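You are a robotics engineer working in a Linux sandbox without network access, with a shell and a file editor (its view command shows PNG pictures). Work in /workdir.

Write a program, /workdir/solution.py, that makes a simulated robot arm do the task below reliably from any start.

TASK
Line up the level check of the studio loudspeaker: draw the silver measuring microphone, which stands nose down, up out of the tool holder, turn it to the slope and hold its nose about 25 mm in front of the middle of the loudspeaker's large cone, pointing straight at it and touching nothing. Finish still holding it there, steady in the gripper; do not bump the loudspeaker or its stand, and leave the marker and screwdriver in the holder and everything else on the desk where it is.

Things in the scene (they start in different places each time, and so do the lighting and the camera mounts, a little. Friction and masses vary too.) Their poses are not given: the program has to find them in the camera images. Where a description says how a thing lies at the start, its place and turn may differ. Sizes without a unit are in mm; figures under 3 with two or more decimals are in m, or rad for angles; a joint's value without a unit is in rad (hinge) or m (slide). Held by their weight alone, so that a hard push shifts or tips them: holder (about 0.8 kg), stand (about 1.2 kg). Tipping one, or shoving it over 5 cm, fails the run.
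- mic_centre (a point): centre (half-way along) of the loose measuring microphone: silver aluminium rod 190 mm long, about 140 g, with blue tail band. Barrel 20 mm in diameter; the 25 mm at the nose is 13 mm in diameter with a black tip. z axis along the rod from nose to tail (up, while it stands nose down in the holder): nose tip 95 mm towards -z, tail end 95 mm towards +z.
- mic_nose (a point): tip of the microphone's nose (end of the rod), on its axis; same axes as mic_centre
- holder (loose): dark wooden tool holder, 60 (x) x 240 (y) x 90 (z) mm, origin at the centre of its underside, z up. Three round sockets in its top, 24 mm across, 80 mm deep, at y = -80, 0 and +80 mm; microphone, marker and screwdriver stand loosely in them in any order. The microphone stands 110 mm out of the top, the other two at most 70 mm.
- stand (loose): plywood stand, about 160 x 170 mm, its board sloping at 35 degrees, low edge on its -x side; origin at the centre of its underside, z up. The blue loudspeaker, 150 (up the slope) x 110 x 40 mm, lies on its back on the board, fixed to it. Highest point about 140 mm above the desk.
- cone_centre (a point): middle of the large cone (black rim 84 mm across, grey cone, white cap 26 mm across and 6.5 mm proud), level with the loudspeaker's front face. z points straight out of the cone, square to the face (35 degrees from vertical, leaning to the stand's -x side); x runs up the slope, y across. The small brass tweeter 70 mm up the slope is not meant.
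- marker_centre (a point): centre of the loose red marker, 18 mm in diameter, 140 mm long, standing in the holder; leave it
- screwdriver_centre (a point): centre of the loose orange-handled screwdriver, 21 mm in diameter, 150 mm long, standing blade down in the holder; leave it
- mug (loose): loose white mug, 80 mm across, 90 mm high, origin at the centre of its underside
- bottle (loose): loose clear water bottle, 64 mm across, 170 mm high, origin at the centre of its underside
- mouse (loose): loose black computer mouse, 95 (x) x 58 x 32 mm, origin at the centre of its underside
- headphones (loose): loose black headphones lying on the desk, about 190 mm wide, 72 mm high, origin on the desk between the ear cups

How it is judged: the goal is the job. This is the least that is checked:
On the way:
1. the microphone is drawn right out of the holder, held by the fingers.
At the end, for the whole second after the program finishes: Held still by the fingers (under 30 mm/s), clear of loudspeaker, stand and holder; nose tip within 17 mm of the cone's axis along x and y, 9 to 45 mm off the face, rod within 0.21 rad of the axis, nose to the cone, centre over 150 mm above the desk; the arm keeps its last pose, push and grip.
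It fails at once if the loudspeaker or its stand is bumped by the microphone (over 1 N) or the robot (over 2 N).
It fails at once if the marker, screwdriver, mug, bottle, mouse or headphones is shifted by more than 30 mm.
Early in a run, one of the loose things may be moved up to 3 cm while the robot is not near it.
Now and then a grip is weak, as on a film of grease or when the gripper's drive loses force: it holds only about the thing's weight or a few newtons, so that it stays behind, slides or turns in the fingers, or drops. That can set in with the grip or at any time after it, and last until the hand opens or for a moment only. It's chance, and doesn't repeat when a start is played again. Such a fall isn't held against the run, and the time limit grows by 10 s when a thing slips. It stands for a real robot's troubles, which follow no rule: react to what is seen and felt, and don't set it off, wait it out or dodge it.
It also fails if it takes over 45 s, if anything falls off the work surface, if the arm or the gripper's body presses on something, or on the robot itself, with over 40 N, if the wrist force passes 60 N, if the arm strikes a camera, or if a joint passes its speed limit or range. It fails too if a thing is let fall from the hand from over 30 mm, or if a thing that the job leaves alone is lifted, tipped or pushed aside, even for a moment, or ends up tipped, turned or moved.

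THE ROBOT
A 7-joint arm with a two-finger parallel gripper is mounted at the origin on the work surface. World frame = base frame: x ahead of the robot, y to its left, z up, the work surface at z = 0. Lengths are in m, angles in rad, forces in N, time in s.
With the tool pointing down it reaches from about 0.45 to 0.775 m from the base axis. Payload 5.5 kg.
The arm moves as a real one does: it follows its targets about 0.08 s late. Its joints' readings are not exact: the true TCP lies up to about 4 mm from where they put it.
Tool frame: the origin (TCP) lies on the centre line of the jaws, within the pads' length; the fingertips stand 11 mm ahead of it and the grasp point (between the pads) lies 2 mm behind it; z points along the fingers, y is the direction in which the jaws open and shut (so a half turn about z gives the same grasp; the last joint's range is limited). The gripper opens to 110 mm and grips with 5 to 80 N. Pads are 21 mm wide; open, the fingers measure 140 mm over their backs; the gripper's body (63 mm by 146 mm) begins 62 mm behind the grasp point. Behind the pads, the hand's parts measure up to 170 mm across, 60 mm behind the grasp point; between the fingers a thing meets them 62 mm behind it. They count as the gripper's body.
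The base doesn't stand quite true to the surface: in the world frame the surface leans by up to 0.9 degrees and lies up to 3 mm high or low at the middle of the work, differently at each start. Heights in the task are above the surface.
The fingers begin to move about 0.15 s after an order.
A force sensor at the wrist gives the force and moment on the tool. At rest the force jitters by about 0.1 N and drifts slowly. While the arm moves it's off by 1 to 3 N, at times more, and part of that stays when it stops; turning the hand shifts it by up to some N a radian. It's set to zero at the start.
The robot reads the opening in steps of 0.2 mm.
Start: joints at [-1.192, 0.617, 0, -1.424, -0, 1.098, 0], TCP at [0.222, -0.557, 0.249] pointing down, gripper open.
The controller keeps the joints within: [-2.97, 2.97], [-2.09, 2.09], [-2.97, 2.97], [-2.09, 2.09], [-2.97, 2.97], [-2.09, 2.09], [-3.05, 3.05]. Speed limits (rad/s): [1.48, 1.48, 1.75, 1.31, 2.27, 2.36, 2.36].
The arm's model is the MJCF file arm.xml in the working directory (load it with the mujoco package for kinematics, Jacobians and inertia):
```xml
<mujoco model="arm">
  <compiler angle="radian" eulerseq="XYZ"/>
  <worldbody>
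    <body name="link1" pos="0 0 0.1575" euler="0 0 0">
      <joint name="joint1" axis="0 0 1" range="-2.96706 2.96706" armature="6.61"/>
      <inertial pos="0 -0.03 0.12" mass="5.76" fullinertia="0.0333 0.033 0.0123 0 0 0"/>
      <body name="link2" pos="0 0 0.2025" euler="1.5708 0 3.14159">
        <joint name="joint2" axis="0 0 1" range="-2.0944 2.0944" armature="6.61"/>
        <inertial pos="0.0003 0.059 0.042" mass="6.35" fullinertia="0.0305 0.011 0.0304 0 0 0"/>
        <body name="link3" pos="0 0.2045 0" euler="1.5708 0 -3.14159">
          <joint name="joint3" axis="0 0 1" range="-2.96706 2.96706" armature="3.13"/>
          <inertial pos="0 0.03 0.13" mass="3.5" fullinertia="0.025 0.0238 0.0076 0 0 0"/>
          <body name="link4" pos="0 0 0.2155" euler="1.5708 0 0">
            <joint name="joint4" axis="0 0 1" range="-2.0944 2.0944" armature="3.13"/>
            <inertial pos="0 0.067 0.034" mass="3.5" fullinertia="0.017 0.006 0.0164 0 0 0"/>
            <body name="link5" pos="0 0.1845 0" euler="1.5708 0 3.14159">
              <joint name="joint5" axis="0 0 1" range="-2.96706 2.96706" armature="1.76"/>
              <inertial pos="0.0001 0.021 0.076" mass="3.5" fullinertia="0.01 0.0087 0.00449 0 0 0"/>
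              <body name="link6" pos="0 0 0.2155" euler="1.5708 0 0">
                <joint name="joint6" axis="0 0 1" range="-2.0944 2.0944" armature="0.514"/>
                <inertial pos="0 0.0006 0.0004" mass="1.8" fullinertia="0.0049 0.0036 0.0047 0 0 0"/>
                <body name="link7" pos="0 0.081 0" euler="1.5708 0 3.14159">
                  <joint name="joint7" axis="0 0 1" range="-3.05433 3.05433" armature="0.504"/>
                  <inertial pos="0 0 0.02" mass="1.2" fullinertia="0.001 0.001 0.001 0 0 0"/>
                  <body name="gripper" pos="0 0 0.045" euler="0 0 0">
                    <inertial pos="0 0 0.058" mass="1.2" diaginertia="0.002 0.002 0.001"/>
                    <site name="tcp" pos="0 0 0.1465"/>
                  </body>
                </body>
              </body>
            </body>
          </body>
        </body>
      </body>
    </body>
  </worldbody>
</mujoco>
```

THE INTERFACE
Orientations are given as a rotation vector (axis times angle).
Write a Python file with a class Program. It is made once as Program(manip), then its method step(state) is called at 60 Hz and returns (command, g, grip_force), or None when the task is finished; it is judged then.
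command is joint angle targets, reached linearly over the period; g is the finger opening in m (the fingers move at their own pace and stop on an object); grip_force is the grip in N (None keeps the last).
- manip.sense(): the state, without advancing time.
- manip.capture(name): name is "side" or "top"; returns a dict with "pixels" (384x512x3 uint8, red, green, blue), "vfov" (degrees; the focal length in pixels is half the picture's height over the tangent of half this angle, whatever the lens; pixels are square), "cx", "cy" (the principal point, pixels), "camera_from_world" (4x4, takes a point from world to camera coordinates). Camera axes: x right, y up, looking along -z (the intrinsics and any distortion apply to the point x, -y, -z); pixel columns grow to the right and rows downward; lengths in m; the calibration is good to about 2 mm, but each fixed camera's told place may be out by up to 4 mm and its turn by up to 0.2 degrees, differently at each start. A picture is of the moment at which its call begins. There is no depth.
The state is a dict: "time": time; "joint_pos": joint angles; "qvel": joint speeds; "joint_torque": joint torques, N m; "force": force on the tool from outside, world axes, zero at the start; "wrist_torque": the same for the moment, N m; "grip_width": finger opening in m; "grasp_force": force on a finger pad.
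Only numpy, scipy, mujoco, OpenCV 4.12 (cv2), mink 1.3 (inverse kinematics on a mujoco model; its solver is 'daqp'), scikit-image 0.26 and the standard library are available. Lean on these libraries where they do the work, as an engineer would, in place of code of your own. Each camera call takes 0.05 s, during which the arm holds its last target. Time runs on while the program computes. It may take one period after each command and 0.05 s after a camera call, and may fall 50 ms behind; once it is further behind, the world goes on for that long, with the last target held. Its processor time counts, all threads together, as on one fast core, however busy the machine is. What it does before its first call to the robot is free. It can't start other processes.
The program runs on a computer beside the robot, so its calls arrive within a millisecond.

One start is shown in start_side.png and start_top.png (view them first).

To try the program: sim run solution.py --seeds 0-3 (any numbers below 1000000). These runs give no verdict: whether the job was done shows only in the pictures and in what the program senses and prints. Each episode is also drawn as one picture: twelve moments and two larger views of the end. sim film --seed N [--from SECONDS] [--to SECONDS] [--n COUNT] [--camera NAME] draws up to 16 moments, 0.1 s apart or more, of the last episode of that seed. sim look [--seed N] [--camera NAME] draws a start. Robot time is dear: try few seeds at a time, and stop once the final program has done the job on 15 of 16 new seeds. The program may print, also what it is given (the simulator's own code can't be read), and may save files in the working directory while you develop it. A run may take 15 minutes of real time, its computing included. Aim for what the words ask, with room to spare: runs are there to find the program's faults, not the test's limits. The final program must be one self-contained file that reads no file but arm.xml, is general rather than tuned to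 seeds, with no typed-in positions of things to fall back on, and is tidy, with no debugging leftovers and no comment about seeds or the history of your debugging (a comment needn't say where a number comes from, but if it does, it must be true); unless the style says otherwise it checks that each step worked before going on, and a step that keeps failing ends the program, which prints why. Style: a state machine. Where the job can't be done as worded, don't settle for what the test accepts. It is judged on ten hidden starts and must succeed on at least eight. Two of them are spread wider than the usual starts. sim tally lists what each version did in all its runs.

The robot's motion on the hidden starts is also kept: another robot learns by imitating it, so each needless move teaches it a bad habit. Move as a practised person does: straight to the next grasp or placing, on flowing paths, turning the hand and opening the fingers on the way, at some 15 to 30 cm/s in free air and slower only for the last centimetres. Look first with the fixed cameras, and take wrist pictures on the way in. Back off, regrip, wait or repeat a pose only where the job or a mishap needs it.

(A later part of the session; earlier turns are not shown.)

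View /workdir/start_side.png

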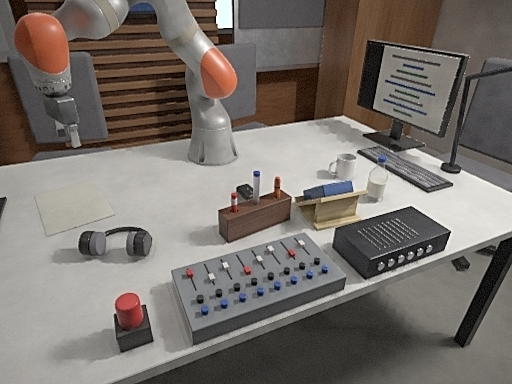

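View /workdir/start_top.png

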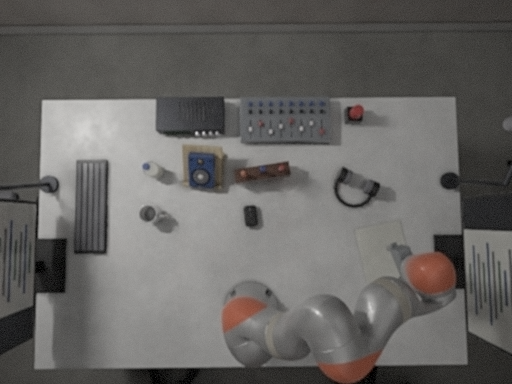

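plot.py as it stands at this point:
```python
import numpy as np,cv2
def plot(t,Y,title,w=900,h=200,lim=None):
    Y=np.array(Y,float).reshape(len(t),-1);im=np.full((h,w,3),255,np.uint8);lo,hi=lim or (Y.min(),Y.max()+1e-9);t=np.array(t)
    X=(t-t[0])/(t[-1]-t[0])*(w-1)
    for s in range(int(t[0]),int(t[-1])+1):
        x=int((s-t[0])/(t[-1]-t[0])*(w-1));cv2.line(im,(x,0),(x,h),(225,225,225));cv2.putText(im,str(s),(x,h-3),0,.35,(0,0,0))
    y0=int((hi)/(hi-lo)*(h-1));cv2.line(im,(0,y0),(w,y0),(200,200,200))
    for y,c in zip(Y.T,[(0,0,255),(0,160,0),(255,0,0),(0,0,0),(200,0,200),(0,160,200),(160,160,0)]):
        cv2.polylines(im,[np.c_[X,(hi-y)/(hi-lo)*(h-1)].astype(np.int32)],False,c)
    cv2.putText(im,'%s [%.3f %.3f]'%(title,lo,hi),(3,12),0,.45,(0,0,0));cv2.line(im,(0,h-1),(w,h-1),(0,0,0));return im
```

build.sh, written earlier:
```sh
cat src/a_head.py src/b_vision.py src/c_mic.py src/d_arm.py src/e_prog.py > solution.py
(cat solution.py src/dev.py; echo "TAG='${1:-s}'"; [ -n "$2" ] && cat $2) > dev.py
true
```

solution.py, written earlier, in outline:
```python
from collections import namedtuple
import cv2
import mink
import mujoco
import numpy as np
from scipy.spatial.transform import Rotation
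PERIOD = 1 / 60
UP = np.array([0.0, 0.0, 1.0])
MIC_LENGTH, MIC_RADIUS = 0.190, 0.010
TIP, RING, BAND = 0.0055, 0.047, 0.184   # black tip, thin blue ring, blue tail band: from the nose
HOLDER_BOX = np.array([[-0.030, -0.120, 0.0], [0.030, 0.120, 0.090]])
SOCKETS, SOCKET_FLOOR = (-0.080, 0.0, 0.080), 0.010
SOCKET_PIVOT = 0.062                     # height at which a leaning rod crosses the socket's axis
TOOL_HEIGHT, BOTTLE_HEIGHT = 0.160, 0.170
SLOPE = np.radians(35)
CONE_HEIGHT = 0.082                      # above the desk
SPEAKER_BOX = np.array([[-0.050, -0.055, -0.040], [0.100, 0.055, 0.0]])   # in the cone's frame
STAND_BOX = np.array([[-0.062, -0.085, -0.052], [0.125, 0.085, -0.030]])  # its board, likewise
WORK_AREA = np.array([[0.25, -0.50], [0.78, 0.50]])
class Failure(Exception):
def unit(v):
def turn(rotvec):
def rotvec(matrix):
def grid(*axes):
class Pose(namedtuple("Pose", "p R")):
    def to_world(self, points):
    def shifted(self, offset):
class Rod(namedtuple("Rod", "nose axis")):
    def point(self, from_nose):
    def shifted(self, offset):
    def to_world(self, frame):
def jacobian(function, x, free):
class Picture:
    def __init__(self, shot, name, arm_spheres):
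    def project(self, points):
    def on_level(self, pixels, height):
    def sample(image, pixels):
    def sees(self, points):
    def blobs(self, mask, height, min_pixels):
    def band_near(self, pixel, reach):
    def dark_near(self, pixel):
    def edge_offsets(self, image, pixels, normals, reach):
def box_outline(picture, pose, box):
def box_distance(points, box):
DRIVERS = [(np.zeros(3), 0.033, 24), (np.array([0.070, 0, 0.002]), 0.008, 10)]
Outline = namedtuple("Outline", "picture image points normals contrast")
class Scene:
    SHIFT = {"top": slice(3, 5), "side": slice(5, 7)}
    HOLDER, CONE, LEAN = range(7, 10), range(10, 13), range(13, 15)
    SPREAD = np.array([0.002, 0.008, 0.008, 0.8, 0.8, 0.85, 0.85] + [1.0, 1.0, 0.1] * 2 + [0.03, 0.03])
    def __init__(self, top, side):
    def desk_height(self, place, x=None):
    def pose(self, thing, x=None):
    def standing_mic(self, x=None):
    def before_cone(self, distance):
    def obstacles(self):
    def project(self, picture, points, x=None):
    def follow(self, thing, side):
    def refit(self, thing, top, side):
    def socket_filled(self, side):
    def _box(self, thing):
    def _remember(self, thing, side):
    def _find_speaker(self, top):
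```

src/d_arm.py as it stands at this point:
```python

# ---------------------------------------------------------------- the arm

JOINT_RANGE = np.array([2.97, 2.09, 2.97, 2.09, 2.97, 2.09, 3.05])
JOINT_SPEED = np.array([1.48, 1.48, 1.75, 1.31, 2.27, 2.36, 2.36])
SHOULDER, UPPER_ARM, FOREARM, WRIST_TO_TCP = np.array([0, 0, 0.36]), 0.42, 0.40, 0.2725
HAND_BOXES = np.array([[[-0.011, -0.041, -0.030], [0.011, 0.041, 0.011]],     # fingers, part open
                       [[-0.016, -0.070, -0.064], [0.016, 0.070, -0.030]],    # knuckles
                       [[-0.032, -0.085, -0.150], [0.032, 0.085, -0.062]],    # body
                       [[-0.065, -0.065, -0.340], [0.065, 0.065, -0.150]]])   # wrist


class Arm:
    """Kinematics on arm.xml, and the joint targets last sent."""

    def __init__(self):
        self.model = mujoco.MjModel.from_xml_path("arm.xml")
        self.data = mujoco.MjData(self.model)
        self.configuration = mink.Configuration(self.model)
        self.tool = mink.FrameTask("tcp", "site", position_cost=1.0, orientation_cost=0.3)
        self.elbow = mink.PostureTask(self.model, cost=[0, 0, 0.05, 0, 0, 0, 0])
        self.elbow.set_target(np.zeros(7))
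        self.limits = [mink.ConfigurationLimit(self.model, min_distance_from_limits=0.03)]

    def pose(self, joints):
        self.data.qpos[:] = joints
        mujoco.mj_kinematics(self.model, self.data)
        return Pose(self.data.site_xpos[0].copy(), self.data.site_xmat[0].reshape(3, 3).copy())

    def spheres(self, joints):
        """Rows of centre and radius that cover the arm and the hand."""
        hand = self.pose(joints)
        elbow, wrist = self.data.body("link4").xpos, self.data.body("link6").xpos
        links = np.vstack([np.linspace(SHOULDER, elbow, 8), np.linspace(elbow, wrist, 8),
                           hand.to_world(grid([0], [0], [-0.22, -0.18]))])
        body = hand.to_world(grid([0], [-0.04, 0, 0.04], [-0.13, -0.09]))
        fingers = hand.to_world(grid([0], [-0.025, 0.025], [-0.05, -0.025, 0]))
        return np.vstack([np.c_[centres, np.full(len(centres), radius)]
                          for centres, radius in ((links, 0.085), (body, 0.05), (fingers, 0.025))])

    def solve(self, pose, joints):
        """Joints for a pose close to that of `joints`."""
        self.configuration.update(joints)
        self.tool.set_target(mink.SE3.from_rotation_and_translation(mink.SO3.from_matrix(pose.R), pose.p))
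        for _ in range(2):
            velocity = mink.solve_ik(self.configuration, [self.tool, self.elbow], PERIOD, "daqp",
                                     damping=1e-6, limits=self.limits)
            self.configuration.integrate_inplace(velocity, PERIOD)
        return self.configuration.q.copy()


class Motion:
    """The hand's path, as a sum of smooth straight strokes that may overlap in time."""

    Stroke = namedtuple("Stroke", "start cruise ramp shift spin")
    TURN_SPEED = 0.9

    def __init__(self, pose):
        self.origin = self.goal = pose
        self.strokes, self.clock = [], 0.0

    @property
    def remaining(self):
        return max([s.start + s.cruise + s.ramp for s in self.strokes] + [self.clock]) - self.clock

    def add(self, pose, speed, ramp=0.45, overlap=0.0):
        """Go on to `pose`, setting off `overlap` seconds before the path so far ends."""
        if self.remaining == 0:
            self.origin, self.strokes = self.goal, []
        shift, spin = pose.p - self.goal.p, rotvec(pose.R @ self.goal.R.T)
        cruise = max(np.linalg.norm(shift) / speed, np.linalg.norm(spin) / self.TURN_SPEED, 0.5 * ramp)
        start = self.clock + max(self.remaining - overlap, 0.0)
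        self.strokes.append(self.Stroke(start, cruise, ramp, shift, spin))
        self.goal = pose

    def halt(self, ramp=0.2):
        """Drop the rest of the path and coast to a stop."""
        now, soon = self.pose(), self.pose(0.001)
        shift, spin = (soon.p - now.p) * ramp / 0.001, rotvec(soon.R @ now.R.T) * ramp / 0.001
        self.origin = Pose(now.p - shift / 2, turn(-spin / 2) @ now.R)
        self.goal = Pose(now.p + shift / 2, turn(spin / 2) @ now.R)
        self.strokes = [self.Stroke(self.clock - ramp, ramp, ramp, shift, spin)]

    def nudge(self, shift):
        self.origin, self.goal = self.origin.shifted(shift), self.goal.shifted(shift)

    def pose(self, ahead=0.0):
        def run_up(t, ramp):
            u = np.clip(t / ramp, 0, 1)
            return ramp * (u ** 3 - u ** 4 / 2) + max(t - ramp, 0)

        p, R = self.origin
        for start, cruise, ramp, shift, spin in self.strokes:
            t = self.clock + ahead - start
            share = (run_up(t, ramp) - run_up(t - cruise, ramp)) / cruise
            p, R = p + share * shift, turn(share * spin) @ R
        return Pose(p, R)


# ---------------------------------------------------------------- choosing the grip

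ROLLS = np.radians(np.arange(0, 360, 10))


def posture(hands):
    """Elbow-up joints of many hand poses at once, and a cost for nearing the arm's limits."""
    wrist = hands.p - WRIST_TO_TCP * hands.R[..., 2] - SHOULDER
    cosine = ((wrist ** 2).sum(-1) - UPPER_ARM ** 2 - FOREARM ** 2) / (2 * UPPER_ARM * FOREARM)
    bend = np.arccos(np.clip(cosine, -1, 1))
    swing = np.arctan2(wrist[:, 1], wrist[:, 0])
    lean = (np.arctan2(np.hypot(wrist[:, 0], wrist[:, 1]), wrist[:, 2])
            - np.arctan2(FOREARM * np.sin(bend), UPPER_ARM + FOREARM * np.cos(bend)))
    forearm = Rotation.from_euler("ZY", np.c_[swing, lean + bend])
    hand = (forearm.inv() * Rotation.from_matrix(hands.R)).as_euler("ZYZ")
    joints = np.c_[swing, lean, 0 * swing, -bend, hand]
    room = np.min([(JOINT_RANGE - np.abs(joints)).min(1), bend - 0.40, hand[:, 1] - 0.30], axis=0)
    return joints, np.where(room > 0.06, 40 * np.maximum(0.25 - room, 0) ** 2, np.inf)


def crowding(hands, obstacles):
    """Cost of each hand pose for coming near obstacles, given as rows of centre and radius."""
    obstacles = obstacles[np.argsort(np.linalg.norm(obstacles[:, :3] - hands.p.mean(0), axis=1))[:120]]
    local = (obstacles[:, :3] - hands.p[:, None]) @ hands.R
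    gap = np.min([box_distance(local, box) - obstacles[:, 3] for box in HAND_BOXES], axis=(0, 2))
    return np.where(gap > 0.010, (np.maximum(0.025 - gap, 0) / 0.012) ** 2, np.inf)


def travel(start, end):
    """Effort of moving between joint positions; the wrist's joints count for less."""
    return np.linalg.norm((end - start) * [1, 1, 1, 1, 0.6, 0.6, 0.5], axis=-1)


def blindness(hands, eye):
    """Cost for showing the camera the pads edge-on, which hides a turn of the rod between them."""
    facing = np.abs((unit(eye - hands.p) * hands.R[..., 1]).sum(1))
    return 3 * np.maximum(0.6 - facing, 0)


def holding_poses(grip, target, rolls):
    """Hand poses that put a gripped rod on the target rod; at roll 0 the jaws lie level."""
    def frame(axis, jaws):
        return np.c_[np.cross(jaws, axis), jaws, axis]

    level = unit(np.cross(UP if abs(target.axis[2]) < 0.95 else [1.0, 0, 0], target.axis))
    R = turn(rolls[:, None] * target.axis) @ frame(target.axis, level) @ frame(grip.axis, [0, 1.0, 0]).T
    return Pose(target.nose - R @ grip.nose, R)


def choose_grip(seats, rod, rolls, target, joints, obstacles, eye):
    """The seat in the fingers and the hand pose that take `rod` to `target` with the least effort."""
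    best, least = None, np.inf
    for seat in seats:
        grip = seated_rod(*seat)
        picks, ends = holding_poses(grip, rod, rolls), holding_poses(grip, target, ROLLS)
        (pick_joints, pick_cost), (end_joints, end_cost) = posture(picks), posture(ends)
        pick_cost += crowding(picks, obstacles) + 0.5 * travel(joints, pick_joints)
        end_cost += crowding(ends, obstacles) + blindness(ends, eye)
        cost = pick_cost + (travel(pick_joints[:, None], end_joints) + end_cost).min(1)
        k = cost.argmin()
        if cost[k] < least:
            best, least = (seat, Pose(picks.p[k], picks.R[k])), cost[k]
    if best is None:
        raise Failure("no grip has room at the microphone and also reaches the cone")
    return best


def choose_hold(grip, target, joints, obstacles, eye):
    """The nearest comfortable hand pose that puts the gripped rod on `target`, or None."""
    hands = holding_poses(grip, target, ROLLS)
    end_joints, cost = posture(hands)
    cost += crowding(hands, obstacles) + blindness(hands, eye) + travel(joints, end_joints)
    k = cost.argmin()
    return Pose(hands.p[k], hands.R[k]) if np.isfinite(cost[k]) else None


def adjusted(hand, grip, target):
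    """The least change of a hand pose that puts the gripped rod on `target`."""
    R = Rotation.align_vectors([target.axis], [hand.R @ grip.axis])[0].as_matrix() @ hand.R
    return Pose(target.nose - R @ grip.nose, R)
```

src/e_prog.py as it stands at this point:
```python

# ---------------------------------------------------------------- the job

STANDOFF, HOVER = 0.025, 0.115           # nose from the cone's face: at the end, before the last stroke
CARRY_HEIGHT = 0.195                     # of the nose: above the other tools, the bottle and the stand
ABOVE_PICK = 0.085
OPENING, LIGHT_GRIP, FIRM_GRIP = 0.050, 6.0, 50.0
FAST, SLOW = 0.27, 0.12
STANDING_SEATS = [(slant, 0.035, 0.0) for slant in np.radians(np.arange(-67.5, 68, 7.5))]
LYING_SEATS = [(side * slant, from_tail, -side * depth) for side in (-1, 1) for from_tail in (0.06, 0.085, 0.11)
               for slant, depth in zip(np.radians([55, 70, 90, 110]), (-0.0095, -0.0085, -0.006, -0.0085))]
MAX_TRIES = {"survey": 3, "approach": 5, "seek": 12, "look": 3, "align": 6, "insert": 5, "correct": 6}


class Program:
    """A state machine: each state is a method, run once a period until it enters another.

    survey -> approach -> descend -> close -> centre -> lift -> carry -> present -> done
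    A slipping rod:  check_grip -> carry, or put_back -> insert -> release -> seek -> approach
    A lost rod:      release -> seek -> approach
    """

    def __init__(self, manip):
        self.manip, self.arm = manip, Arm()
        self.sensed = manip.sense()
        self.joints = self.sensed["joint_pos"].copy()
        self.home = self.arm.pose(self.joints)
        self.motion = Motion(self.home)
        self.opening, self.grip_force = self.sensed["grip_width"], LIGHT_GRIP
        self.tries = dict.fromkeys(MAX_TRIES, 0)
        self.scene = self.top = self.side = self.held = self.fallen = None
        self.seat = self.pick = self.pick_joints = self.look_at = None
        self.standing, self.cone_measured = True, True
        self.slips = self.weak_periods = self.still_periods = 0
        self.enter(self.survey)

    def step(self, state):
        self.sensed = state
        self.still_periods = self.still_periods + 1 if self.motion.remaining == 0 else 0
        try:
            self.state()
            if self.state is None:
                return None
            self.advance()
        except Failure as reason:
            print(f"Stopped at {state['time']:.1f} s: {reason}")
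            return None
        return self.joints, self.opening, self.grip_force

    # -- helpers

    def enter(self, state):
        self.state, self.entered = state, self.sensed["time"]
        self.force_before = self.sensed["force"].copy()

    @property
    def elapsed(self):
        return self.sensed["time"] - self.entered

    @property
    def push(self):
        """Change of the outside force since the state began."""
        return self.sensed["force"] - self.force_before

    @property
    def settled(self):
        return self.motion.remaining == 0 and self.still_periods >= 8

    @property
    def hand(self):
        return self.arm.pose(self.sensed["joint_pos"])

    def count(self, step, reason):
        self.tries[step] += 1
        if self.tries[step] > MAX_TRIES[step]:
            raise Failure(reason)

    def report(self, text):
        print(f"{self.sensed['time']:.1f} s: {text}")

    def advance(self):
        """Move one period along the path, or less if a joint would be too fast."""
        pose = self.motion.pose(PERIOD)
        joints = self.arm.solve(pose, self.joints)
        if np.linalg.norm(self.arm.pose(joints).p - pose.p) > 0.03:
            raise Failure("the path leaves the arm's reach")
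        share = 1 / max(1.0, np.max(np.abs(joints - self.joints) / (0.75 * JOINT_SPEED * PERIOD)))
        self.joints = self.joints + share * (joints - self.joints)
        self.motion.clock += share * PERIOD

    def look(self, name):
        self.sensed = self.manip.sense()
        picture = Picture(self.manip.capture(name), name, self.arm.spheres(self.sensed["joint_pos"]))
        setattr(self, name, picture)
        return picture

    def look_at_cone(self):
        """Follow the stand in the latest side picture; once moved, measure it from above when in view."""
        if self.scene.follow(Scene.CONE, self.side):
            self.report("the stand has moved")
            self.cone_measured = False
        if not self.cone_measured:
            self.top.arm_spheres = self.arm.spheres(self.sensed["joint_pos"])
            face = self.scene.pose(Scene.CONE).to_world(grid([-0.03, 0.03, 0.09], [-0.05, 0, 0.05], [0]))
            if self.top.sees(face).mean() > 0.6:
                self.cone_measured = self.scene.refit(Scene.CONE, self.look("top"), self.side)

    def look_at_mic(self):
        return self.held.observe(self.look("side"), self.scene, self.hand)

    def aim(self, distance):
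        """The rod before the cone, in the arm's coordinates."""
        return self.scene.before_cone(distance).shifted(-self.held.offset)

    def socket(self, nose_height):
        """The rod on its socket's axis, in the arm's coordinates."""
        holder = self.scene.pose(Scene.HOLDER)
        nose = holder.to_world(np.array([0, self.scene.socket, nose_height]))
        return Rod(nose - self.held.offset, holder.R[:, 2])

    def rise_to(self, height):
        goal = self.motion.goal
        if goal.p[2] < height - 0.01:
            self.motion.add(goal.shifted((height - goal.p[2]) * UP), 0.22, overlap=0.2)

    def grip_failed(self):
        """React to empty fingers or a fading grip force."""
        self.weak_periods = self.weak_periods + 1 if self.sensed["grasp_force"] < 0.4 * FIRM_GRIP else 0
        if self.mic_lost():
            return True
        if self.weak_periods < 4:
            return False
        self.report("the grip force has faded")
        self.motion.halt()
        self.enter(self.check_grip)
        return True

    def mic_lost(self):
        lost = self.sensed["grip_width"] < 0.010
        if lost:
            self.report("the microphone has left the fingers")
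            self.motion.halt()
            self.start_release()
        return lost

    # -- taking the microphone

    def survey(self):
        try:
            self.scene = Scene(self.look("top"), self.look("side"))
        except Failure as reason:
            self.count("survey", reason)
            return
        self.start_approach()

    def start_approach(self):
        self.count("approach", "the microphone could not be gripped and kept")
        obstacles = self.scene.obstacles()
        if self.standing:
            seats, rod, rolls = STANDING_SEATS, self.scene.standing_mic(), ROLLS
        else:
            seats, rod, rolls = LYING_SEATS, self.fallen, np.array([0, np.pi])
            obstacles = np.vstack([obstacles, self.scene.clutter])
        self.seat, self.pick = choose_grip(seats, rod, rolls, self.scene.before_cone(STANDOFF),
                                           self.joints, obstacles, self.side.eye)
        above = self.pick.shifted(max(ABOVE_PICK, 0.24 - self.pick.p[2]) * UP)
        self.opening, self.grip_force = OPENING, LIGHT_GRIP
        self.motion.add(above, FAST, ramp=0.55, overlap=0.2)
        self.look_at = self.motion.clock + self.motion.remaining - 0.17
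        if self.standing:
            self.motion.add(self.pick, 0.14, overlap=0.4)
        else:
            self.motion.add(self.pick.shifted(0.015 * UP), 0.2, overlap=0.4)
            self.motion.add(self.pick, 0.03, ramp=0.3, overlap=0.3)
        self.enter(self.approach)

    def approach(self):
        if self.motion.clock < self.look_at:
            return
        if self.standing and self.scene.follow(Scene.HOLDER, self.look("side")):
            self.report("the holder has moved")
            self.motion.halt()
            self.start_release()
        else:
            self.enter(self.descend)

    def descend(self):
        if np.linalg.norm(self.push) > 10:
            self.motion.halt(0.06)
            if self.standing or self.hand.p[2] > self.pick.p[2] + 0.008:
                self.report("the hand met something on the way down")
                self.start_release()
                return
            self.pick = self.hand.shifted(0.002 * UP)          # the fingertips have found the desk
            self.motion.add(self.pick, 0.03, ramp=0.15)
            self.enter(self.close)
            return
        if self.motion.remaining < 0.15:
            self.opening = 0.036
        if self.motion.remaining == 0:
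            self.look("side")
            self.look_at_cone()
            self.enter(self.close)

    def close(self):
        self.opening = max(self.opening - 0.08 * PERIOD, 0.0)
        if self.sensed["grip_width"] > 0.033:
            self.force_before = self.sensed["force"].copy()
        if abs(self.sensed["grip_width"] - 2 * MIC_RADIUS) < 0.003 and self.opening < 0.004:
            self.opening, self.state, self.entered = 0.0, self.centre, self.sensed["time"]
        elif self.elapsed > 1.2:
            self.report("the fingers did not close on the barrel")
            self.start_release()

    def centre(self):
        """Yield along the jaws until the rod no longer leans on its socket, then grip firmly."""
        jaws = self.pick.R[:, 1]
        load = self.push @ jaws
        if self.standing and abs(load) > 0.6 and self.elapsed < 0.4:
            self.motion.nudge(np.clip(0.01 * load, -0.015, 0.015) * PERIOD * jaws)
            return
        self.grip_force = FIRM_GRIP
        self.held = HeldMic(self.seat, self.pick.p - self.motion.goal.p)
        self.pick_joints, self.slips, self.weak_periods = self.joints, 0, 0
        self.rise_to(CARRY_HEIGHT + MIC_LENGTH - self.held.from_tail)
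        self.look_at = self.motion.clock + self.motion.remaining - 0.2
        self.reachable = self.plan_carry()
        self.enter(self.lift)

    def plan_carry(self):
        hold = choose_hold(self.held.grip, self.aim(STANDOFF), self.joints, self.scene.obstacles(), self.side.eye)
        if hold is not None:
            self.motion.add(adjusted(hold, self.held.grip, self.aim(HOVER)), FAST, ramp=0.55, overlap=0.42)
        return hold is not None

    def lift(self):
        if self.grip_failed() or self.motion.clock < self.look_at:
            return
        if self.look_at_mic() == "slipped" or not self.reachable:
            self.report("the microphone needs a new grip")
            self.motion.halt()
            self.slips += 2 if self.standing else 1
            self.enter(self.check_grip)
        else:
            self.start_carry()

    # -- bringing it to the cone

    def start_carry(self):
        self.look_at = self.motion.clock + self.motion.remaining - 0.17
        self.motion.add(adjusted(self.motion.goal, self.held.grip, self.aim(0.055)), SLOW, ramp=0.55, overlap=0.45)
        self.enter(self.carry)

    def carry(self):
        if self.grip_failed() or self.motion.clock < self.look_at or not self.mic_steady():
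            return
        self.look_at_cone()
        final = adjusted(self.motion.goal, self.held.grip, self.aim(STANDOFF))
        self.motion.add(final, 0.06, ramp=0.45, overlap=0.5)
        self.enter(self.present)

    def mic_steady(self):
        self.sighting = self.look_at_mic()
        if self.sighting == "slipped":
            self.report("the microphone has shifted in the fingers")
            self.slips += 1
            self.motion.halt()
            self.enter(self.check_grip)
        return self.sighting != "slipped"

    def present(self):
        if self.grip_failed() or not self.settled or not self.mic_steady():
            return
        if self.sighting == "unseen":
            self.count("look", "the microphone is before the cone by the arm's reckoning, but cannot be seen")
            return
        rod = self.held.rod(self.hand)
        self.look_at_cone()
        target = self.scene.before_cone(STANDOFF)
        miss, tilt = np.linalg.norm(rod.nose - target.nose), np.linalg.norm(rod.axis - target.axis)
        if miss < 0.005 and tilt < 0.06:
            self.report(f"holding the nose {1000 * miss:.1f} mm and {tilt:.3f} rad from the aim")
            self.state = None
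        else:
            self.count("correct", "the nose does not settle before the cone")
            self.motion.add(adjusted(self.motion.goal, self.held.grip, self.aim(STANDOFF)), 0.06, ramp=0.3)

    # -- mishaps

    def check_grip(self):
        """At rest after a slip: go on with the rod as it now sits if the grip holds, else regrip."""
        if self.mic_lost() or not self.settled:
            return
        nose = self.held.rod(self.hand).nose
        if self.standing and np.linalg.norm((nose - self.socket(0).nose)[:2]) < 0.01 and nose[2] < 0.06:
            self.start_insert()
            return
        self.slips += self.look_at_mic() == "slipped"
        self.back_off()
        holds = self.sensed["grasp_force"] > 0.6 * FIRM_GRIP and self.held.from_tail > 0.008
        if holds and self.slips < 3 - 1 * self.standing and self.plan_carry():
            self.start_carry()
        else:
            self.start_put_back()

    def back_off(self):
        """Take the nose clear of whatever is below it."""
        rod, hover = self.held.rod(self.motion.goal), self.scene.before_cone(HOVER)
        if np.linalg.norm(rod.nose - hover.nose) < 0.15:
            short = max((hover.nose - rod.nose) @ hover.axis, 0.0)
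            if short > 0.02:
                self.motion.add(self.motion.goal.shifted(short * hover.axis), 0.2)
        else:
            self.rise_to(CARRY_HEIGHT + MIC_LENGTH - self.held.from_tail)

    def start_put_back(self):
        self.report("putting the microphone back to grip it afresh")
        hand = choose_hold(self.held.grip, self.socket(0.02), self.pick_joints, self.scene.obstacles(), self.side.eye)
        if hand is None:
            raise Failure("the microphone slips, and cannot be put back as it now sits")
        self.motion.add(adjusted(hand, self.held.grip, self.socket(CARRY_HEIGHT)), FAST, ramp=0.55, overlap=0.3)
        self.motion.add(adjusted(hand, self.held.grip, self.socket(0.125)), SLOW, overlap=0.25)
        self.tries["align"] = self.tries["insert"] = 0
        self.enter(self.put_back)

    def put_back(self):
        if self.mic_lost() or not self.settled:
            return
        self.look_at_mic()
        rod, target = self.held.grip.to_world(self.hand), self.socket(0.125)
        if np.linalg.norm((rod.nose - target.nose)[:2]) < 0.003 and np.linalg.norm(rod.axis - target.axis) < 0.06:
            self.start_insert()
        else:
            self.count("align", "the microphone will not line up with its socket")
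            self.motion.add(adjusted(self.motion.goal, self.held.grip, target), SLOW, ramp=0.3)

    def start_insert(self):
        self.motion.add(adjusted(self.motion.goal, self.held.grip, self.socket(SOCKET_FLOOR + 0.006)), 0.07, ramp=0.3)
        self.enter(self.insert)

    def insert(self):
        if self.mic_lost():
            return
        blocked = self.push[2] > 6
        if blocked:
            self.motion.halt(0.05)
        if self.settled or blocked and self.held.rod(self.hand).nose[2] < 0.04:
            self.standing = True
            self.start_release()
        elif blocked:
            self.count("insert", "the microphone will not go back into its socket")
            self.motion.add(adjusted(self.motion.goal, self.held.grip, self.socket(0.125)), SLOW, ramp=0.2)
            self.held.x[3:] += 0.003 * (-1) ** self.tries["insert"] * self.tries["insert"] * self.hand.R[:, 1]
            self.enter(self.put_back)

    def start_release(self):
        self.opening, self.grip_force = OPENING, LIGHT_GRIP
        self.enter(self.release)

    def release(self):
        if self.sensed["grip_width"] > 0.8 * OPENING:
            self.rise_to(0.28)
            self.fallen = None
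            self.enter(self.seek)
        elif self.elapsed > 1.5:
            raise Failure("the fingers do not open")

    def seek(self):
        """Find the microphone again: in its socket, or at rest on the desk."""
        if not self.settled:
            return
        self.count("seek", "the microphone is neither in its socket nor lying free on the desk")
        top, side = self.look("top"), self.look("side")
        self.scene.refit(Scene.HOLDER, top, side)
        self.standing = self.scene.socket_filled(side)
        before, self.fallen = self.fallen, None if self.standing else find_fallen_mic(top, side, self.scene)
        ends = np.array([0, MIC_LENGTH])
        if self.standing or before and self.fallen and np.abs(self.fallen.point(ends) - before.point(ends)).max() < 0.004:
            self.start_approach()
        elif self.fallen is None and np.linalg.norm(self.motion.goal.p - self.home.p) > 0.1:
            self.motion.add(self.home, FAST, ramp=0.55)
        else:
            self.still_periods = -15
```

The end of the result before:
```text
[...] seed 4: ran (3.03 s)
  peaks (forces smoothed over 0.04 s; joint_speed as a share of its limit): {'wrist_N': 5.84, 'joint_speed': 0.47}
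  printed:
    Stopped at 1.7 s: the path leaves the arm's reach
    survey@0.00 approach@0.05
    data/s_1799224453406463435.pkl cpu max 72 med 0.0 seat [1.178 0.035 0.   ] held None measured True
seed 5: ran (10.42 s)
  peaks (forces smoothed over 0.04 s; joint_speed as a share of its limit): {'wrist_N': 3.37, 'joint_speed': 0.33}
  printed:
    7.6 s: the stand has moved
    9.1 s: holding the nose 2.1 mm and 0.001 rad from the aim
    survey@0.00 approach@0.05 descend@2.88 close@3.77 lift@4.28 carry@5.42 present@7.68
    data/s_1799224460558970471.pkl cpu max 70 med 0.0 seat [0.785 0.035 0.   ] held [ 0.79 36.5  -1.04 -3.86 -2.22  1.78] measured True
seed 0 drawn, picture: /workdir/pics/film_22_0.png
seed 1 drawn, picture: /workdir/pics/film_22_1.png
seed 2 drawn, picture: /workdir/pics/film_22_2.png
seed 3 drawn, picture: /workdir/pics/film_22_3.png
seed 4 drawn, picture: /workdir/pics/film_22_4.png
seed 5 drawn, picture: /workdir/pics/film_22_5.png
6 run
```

```bash
cd /workdir; cat > show.py <<'E'
import pickle,glob,sys
from solution import *
from plot import plot
np.set_printoptions(precision=3,suppress=True,linewidth=200);arm=Arm()
log,shots=pickle.load(open(sys.argv[1],'rb'));ims=[]
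sc=Scene.__new__(Scene)
for d in shots[2:]:
    p=Picture(d['shot'],d['name'],None);h=arm.pose(d['st']['joint_pos']);sc.x=d['x'];sc.socket=d['socket']
    ctr=h.p-[0,0,.07]
    if d['fallen']: ctr=Rod(*d['fallen']).point(.1)
    c=np.clip(p.project(ctr).astype(int)-[45,55],0,[420,270])
    im=cv2.resize(d['shot']['pixels'][c[1]:c[1]+110,c[0]:c[0]+90],None,fx=3,fy=3,interpolation=cv2.INTER_CUBIC)
    def dots(P,col):
        for u in sc.project(p,P): cv2.circle(im,((u-c+.5)*3).astype(int),2,col,-1)
    M=np.array([TIP,RING,BAND])
    if d['tag'] in('seek',):
        if d['fallen']: dots(Rod(*d['fallen']).point(M),(0,255,0))
    elif d['held'] is not None and d['before'] and d['tag'] not in('approach','descend'):
        hm=HeldMic(d['held'][:3],d['held'][3:]);dots(hm.rod(h,d['before'][0]).point(M),(255,0,0));dots(hm.rod(h).point(M),(0,255,0))
        print(d['tag'],d['name'],round(d['st']['time'],2),d['held']*[1,1e3,1e3,1e3,1e3,1e3],d['st']['grip_width'],d['st']['grasp_force'])
    dots(sc.pose(sc.CONE).p[None],(255,255,0))
    cv2.putText(im,'%s %.1f'%(d['tag'],d['st']['time']),(2,12),0,.45,(255,255,0));ims.append(im)
ims=ims[:21];ims+=[ims[0]*0]*(-len(ims)%7)
S=[l[1] for l in log];t=[s['time'] for s in S];H=[arm.pose(s['joint_pos']) for s in S]
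v=[[np.linalg.norm(arm.pose(s['joint_pos']+s['qvel']*1e-3).p-h.p)*1e3,h.p[2]] for s,h in zip(S,H)]
W=1890
cv2.imwrite('v.png',np.vstack([np.hstack(ims[i:i+7])[...,::-1] for i in range(0,len(ims),7)]+[plot(t,v,'speed,z',W,150),plot(t,[s['force'] for s in S],'F',W,150),plot(t,[[s['grip_width']*1e3,s['grasp_force']] for s in S],'grip',W,120)]))
E
python show.py data/s_1799224466495079676.pkl; python - <<'E'
import pickle
from solution import *
np.set_printoptions(precision=3,suppress=True,linewidth=200);arm=Arm()
log,shots=pickle.load(open('data/s_1799224453406463435.pkl','rb'))
for l in log[::10]: print(l[2],arm.pose(l[2]).p,-arm.pose(l[2]).R[:,2])
print(shots[0]['x'],shots[0]['socket'])
E
```

View /workdir/v.png

```text
lift side 6.15 [ 0.785 35.45   0.106 -0.109  0.063  0.27 ] 0.019275999999999998 28.071875480179223
carry side 7.95 [ 0.629 34.793  0.121 -0.11   0.106  0.287] 0.019275999999999998 28.071980914101005
check_grip side 8.33 [ 0.623 34.704  0.204 -0.029  0.634  0.426] 0.019275999999999998 28.071604538708925
put_back side 11.43 [ 0.597 35.991  0.482  2.079 -0.191 -0.511] 0.019275999999999998 28.07194847613573
put_back side 12.05 [ 0.594 36.179  0.571  2.421  0.097 -0.465] 0.019275999999999998 28.071771785616875
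lift side 18.62 [ 0.785 35.333  0.135 -0.061  0.079  0.2  ] 0.019118 49.98268872499466
carry side 20.42 [ 0.789 36.364 -0.13   0.125 -1.247  0.532] 0.019118 49.98346410691738
present side 21.83 [ 0.788 36.338 -0.15   0.123 -1.053  0.613] 0.019118 49.983414597809315
[-1.192  0.617  0.    -1.424  0.     1.098  0.   ] [ 0.222 -0.557  0.249] [-0.001  0.001  1.   ]
[-1.19   0.612  0.    -1.433  0.009  1.097  0.01 ] [ 0.224 -0.553  0.249] [-0.007 -0.003  1.   ]
[-1.179  0.588  0.    -1.475  0.051  1.087  0.056] [ 0.234 -0.535  0.249] [-0.039 -0.024  0.999]
[-1.157  0.542  0.    -1.553  0.13   1.062  0.137] [ 0.253 -0.5    0.249] [-0.099 -0.057  0.994]
[-1.131  0.49   0.    -1.647  0.226  1.022  0.224] [ 0.275 -0.461  0.249] [-0.171 -0.086  0.982]
[-1.1    0.437  0.    -1.745  0.329  0.97   0.303] [ 0.296 -0.421  0.249] [-0.244 -0.107  0.964]
[-1.062  0.384  0.    -1.845  0.441  0.907  0.373] [ 0.317 -0.382  0.249] [-0.319 -0.118  0.94 ]
[-1.016  0.331  0.    -1.947  0.565  0.834  0.432] [ 0.339 -0.342  0.249] [-0.392 -0.12   0.912]
[-0.958  0.282  0.    -2.048  0.709  0.75   0.477] [ 0.36  -0.302  0.249] [-0.463 -0.112  0.879]
[-0.882  0.274 -0.    -2.064  0.79   0.721  0.592] [ 0.392 -0.275  0.254] [-0.501 -0.129  0.856]
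[-0.     0.003 -0.001 -0.423 -0.772 -0.575 -0.183  0.623  0.138  2.93   0.531 -0.111  6.091  0.01   0.006] -0.08
```

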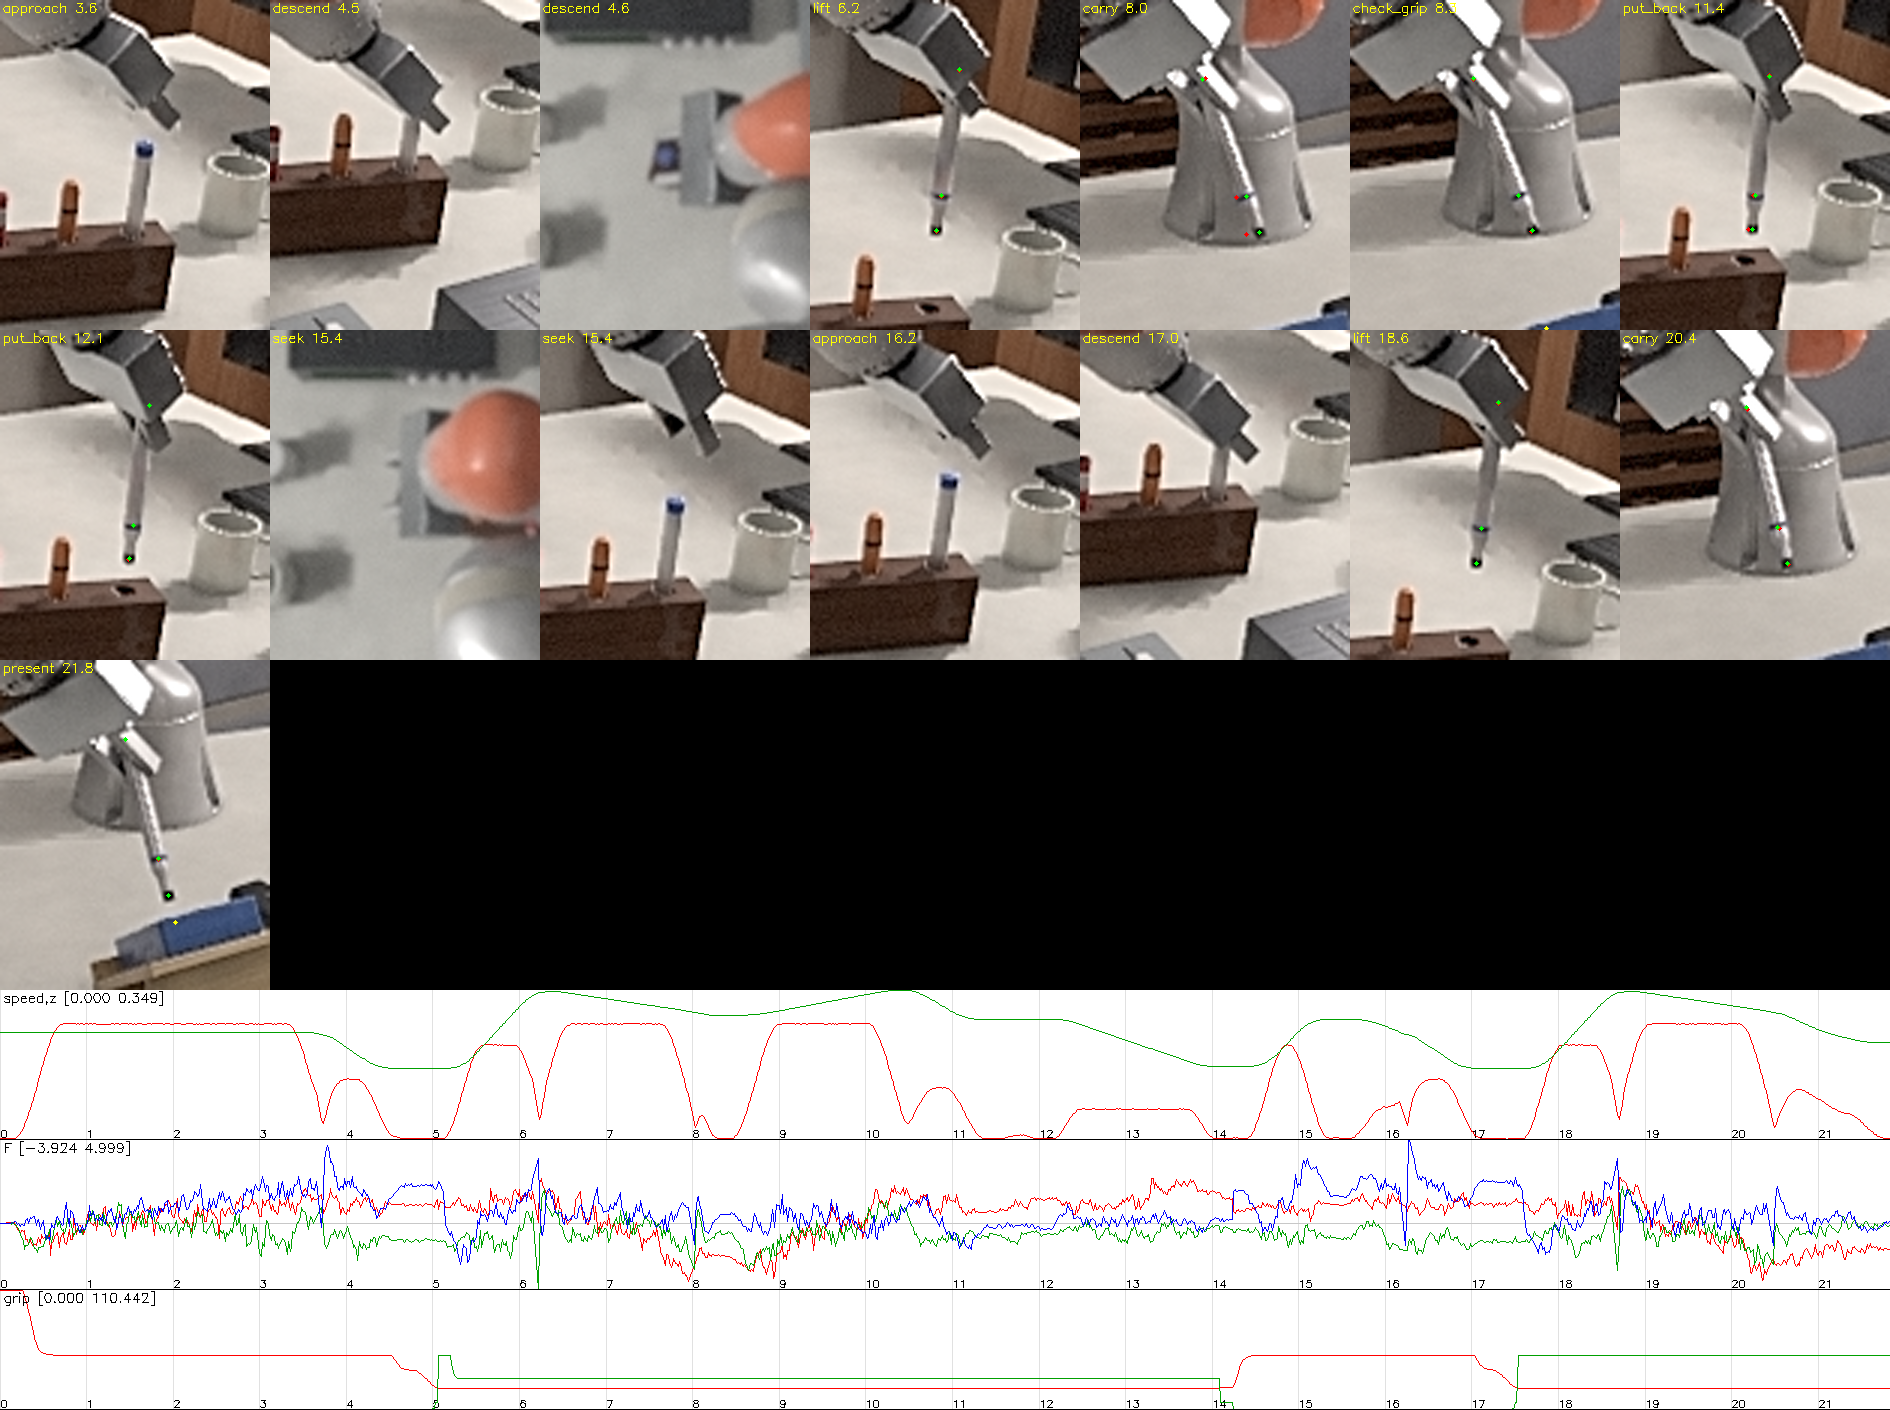

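```bash
cd /workdir; python - <<'E'
s=open('src/d_arm.py').read()
s=s.replace('"start cruise ramp shift spin")','"start cruise ramp shift spin bow")')
s=s.replace('''as a sum of smooth straight strokes that may overlap in time''','''as a sum of smooth strokes that may overlap in time''')
s=s.replace('''        start = self.clock + max(self.remaining - overlap, 0.0)
        self.strokes.append(self.Stroke(start, cruise, ramp, shift, spin))
''','''        start = self.clock + max(self.remaining - overlap, 0.0)
        self.strokes.append(self.Stroke(start, cruise, ramp, shift, spin, bow))
''')
s=s.replace('''        cruise = max(np.linalg.norm(shift) / speed, np''','''        bow = outward_bow(self.goal, shift, spin) if np.linalg.norm(shift[:2]) > 0.15 else np.zeros(3)
        length = np.hypot(np.linalg.norm(shift), 2.3 * np.linalg.norm(bow))
        cruise = max(length / speed, np''')
s=s.replace("ramp, ramp, shift, spin)]","ramp, ramp, shift, spin, np.zeros(3))]")
s=s.replace("for start, cruise, ramp, shift, spin in","for start, cruise, ramp, shift, spin, bow in")
s=s.replace("p, R = p + share * shift, turn","p, R = p + share * shift + 4 * share * (1 - share) * bow, turn")
s=s.replace('''def crowding(''','''def outward_bow(start, shift, spin):
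    """How far the middle of a stroke must bow away from the base for the elbow not to fold up."""
    share = np.linspace(0, 1, 11)[:, None]
    line, R = start.p + share * shift, turn(share * spin) @ start.R
    outward = unit(line[5] * [1, 1, 0])
    for size in np.arange(0, 0.21, 0.02):
        bend = -posture(Pose(line + 4 * share * (1 - share) * size * outward, R))[0][:, 3]
        if bend.max() <= max(1.9, bend[0], bend[-1]):
            break
    return size * outward


def crowding(''')
s=s.replace('''pick_cost += crowding(picks, obstacles) + 0.5 * travel(joints, pick_joints)
''','''pick_cost += crowding(picks, obstacles) + 0.5 * travel(joints, pick_joints) + 0.5 * seat[0] ** 2
''')
open('src/d_arm.py','w').write(s)

s=open('src/e_prog.py').read()
s=s.replace('''OPENING, LIGHT_GRIP, FIRM_GRIP = 0.050, 6.0, 50.0
''','''OPENING, LIGHT_GRIP, FIRM_GRIP, WEAK_GRIP = 0.050, 6.0, 50.0, 40.0
''')
s=s.replace("< 0.4 * FIRM_GRIP","< WEAK_GRIP").replace("> 0.6 * FIRM_GRIP","> WEAK_GRIP")
s=s.replace("ramp=0.55, overlap=0.42)","ramp=0.55, overlap=0.5)")
s=s.replace('''            self.standing = True
            self.start_release()
''','''            self.opening, self.grip_force = OPENING, LIGHT_GRIP
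            self.enter(self.regrip)
''')
s=s.replace('''    def start_release(self):''','''    def regrip(self):
        """With the rod back in its socket, take it again as before, without leaving it."""
        if self.sensed["grip_width"] < 0.8 * OPENING and self.elapsed < 1.0:
            return
        if self.standing and self.scene.socket_filled(self.look("side")):
            self.count("approach", "the microphone could not be gripped and kept")
            self.motion.add(self.pick, SLOW, ramp=0.25)
            self.enter(self.descend)
        else:
            self.start_release()

    def start_release(self):''')
s=s.replace('''put_back -> insert -> release -> seek -> approach''','''put_back -> insert -> regrip -> descend''')
s=s.replace('''        self.pick_joints, self.slips, self.weak_periods = self.joints, 0, 0
''','''        self.pick_joints, self.slips, self.weak_periods = self.joints, 0, 0
''')
open('src/e_prog.py','w').write(s)
E
sh build.sh
cat > t_wide.py <<'E'
from solution import *
import sys
np.set_printoptions(precision=2,suppress=True,linewidth=200)
arm=Arm();rng=np.random.default_rng(1);q0=np.array([-1.192,.617,0,-1.424,0,1.098,0]);eye=np.array([1.42,-.44,.64]);W=float(sys.argv[1]);res=[]
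for i in range(150):
    sc=Scene.__new__(Scene);sc.x=np.zeros(15);sg=rng.choice([-1,1]);U=lambda a,b:rng.uniform((a+b)/2-W*(b-a)/2,(a+b)/2+W*(b-a)/2)
    while 1:
        sc.x[7:13]=U(.49,.65),sg*U(.09,.28),U(-.27,.27),U(.47,.58),-sg*U(.10,.25),U(-.27,.27)
        if abs(sc.x[8]-sc.x[11])>.23:break
    sc.socket=rng.choice(SOCKETS);sc.bottles=[np.array([U(.5,.65),max(sc.x[8]+.16,sc.x[11]+.13,U(.38,.5)),.17])]
    try: seat,pick=choose_grip([(a,.035,0.) for a in np.radians(np.arange(-67.5,68,7.5))],sc.standing_mic(),ROLLS,sc.before_cone(.025),q0,sc.obstacles(),eye)
    except Failure as e: print(i,e,sc.x[7:13],sc.socket);continue
    grip=seated_rod(*seat);mo=Motion(arm.pose(q0));mo.add(pick.shifted(.085*UP),.27,.55);mo.add(pick,.14,overlap=.4)
    q=q0.copy();st=dict(err=0,room=9,spd=0,gap=9,rod=9,q6=9)
    def run(held):
        global q
        ob=sc.obstacles()
        while mo.remaining>0:
            mo.clock+=PERIOD*3;p=mo.pose();q2=arm.solve(p,q);st['spd']=max(st['spd'],np.max(abs(q2-q)/JOINT_SPEED/PERIOD/3));q=q2;h=arm.pose(q)
            st['err']=max(st['err'],np.linalg.norm(h.p-p.p));st['room']=min(st['room'],(JOINT_RANGE-abs(q)).min());st['q6']=min(st['q6'],q[5])
            loc=(ob[:,:3]-h.p)@h.R;st['gap']=min(st['gap'],min((box_distance(loc,b)-ob[:,3]).min() for b in HAND_BOXES))
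            if held:
                P=grip.to_world(h).point(np.linspace(0,.19,10))
                if P[0,2]>.13 and mo.remaining>.8: st['rod']=min(st['rod'],(np.linalg.norm(P[:,None]-ob[:,:3],axis=2)-ob[:,3]).min()-.0065)
    run(0);a=rng.uniform(0,6.3);sc.x[10:12]+=.028*np.array([np.cos(a),np.sin(a)])
    hold=choose_hold(grip,sc.before_cone(.025),q,sc.obstacles(),eye)
    if hold is None: print(i,'no hold',sc.x[7:13]);continue
    mo.add(pick.shifted(.185*UP),.22);mo.add(adjusted(hold,grip,sc.before_cone(.115)),.27,.55,.5);mo.add(hold,.1,.55,.45);run(1)
    r=[np.degrees(seat[0]),mo.clock,np.degrees(np.linalg.norm(rotvec(hold.R@pick.R.T))),abs(unit(eye-hold.p)@hold.R[:,1]),st['err']*1e3,st['room'],st['q6'],st['spd'],st['gap']*1e3,st['rod']*1e3];res.append(r)
    if st['err']>.002 or st['spd']>.75 or st['gap']<.01 or st['rod']<.01: print(i,np.array(r),sc.x[7:13])
print('slant T rot facing err room q6 spd gap rod');print(np.percentile(res,[0,5,50,95,100],axis=0))
E
python t_wide.py 1 & python t_wide.py 1.5 > w.txt; wait; cat w.txt
```

```text
slant T rot facing err room q6 spd gap rod
[[-30.     6.85  36.07   0.53   0.     0.03   0.63   0.31  16.83  12.06]
 [ 30.     7.3   37.88   0.59   0.     0.12   0.87   0.37  24.64  16.  ]
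 [ 37.5    8.2   50.14   0.69   0.     0.24   1.05   0.43  33.97  27.74]
 [ 49.12   9.15 110.72   0.94   0.     0.38   1.1    0.5   45.11  27.74]
 [ 52.5    9.4  174.77   0.97   0.     0.46   1.1    0.54  45.18  27.74]]
0 [ 45.     9.05 108.82   0.67 210.48   0.03  -1.38  18.72  25.41  26.62] [ 0.68 -0.08  0.36  0.52  0.16  0.27]
17 [-22.5    8.15 164.26   0.62  14.73   0.03   0.56   1.86  26.04  18.72] [ 0.57 -0.32 -0.17  0.56  0.19 -0.24]
31 [-15.     8.7  175.19   0.66  12.93   0.03   0.7    1.61  24.25  27.74] [ 0.65 -0.26 -0.3   0.58  0.28 -0.26]
79 [ 60.     9.15 102.46   0.6   52.75   0.03  -1.61   5.03  25.76  18.59] [ 0.45  0.17 -0.37  0.47 -0.14 -0.14]
84 [ 67.5   10.5  146.44   0.6  178.8    0.03  -1.57  15.41  29.39  27.74] [ 0.57  0.31  0.23  0.43 -0.1  -0.09]
99 [ 60.    10.25 142.92   0.62 142.79   0.03  -1.61  17.29  25.47  27.74] [ 0.61  0.22 -0.2   0.44 -0.06 -0.37]
136 [ 52.5   10.2  154.23   0.63 118.27   0.03  -1.4   17.32  32.73  17.14] [ 0.68  0.16  0.26  0.49 -0.17 -0.3 ]
slant T rot facing err room q6 spd gap rod
[[-30.     6.7   35.     0.5    0.     0.03  -1.61   0.29  16.36  11.57]
 [ 10.88   7.2   36.11   0.6    0.     0.04   0.7    0.34  24.03  16.38]
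 [ 37.5    8.3   53.35   0.68   0.     0.23   1.02   0.43  31.74  27.74]
 [ 56.62   9.48 158.83   0.93   0.     0.38   1.1    0.58  45.09  27.74]
 [ 67.5   10.5  175.19   0.96 210.48   0.5    1.1   18.72  46.13  27.74]]
```

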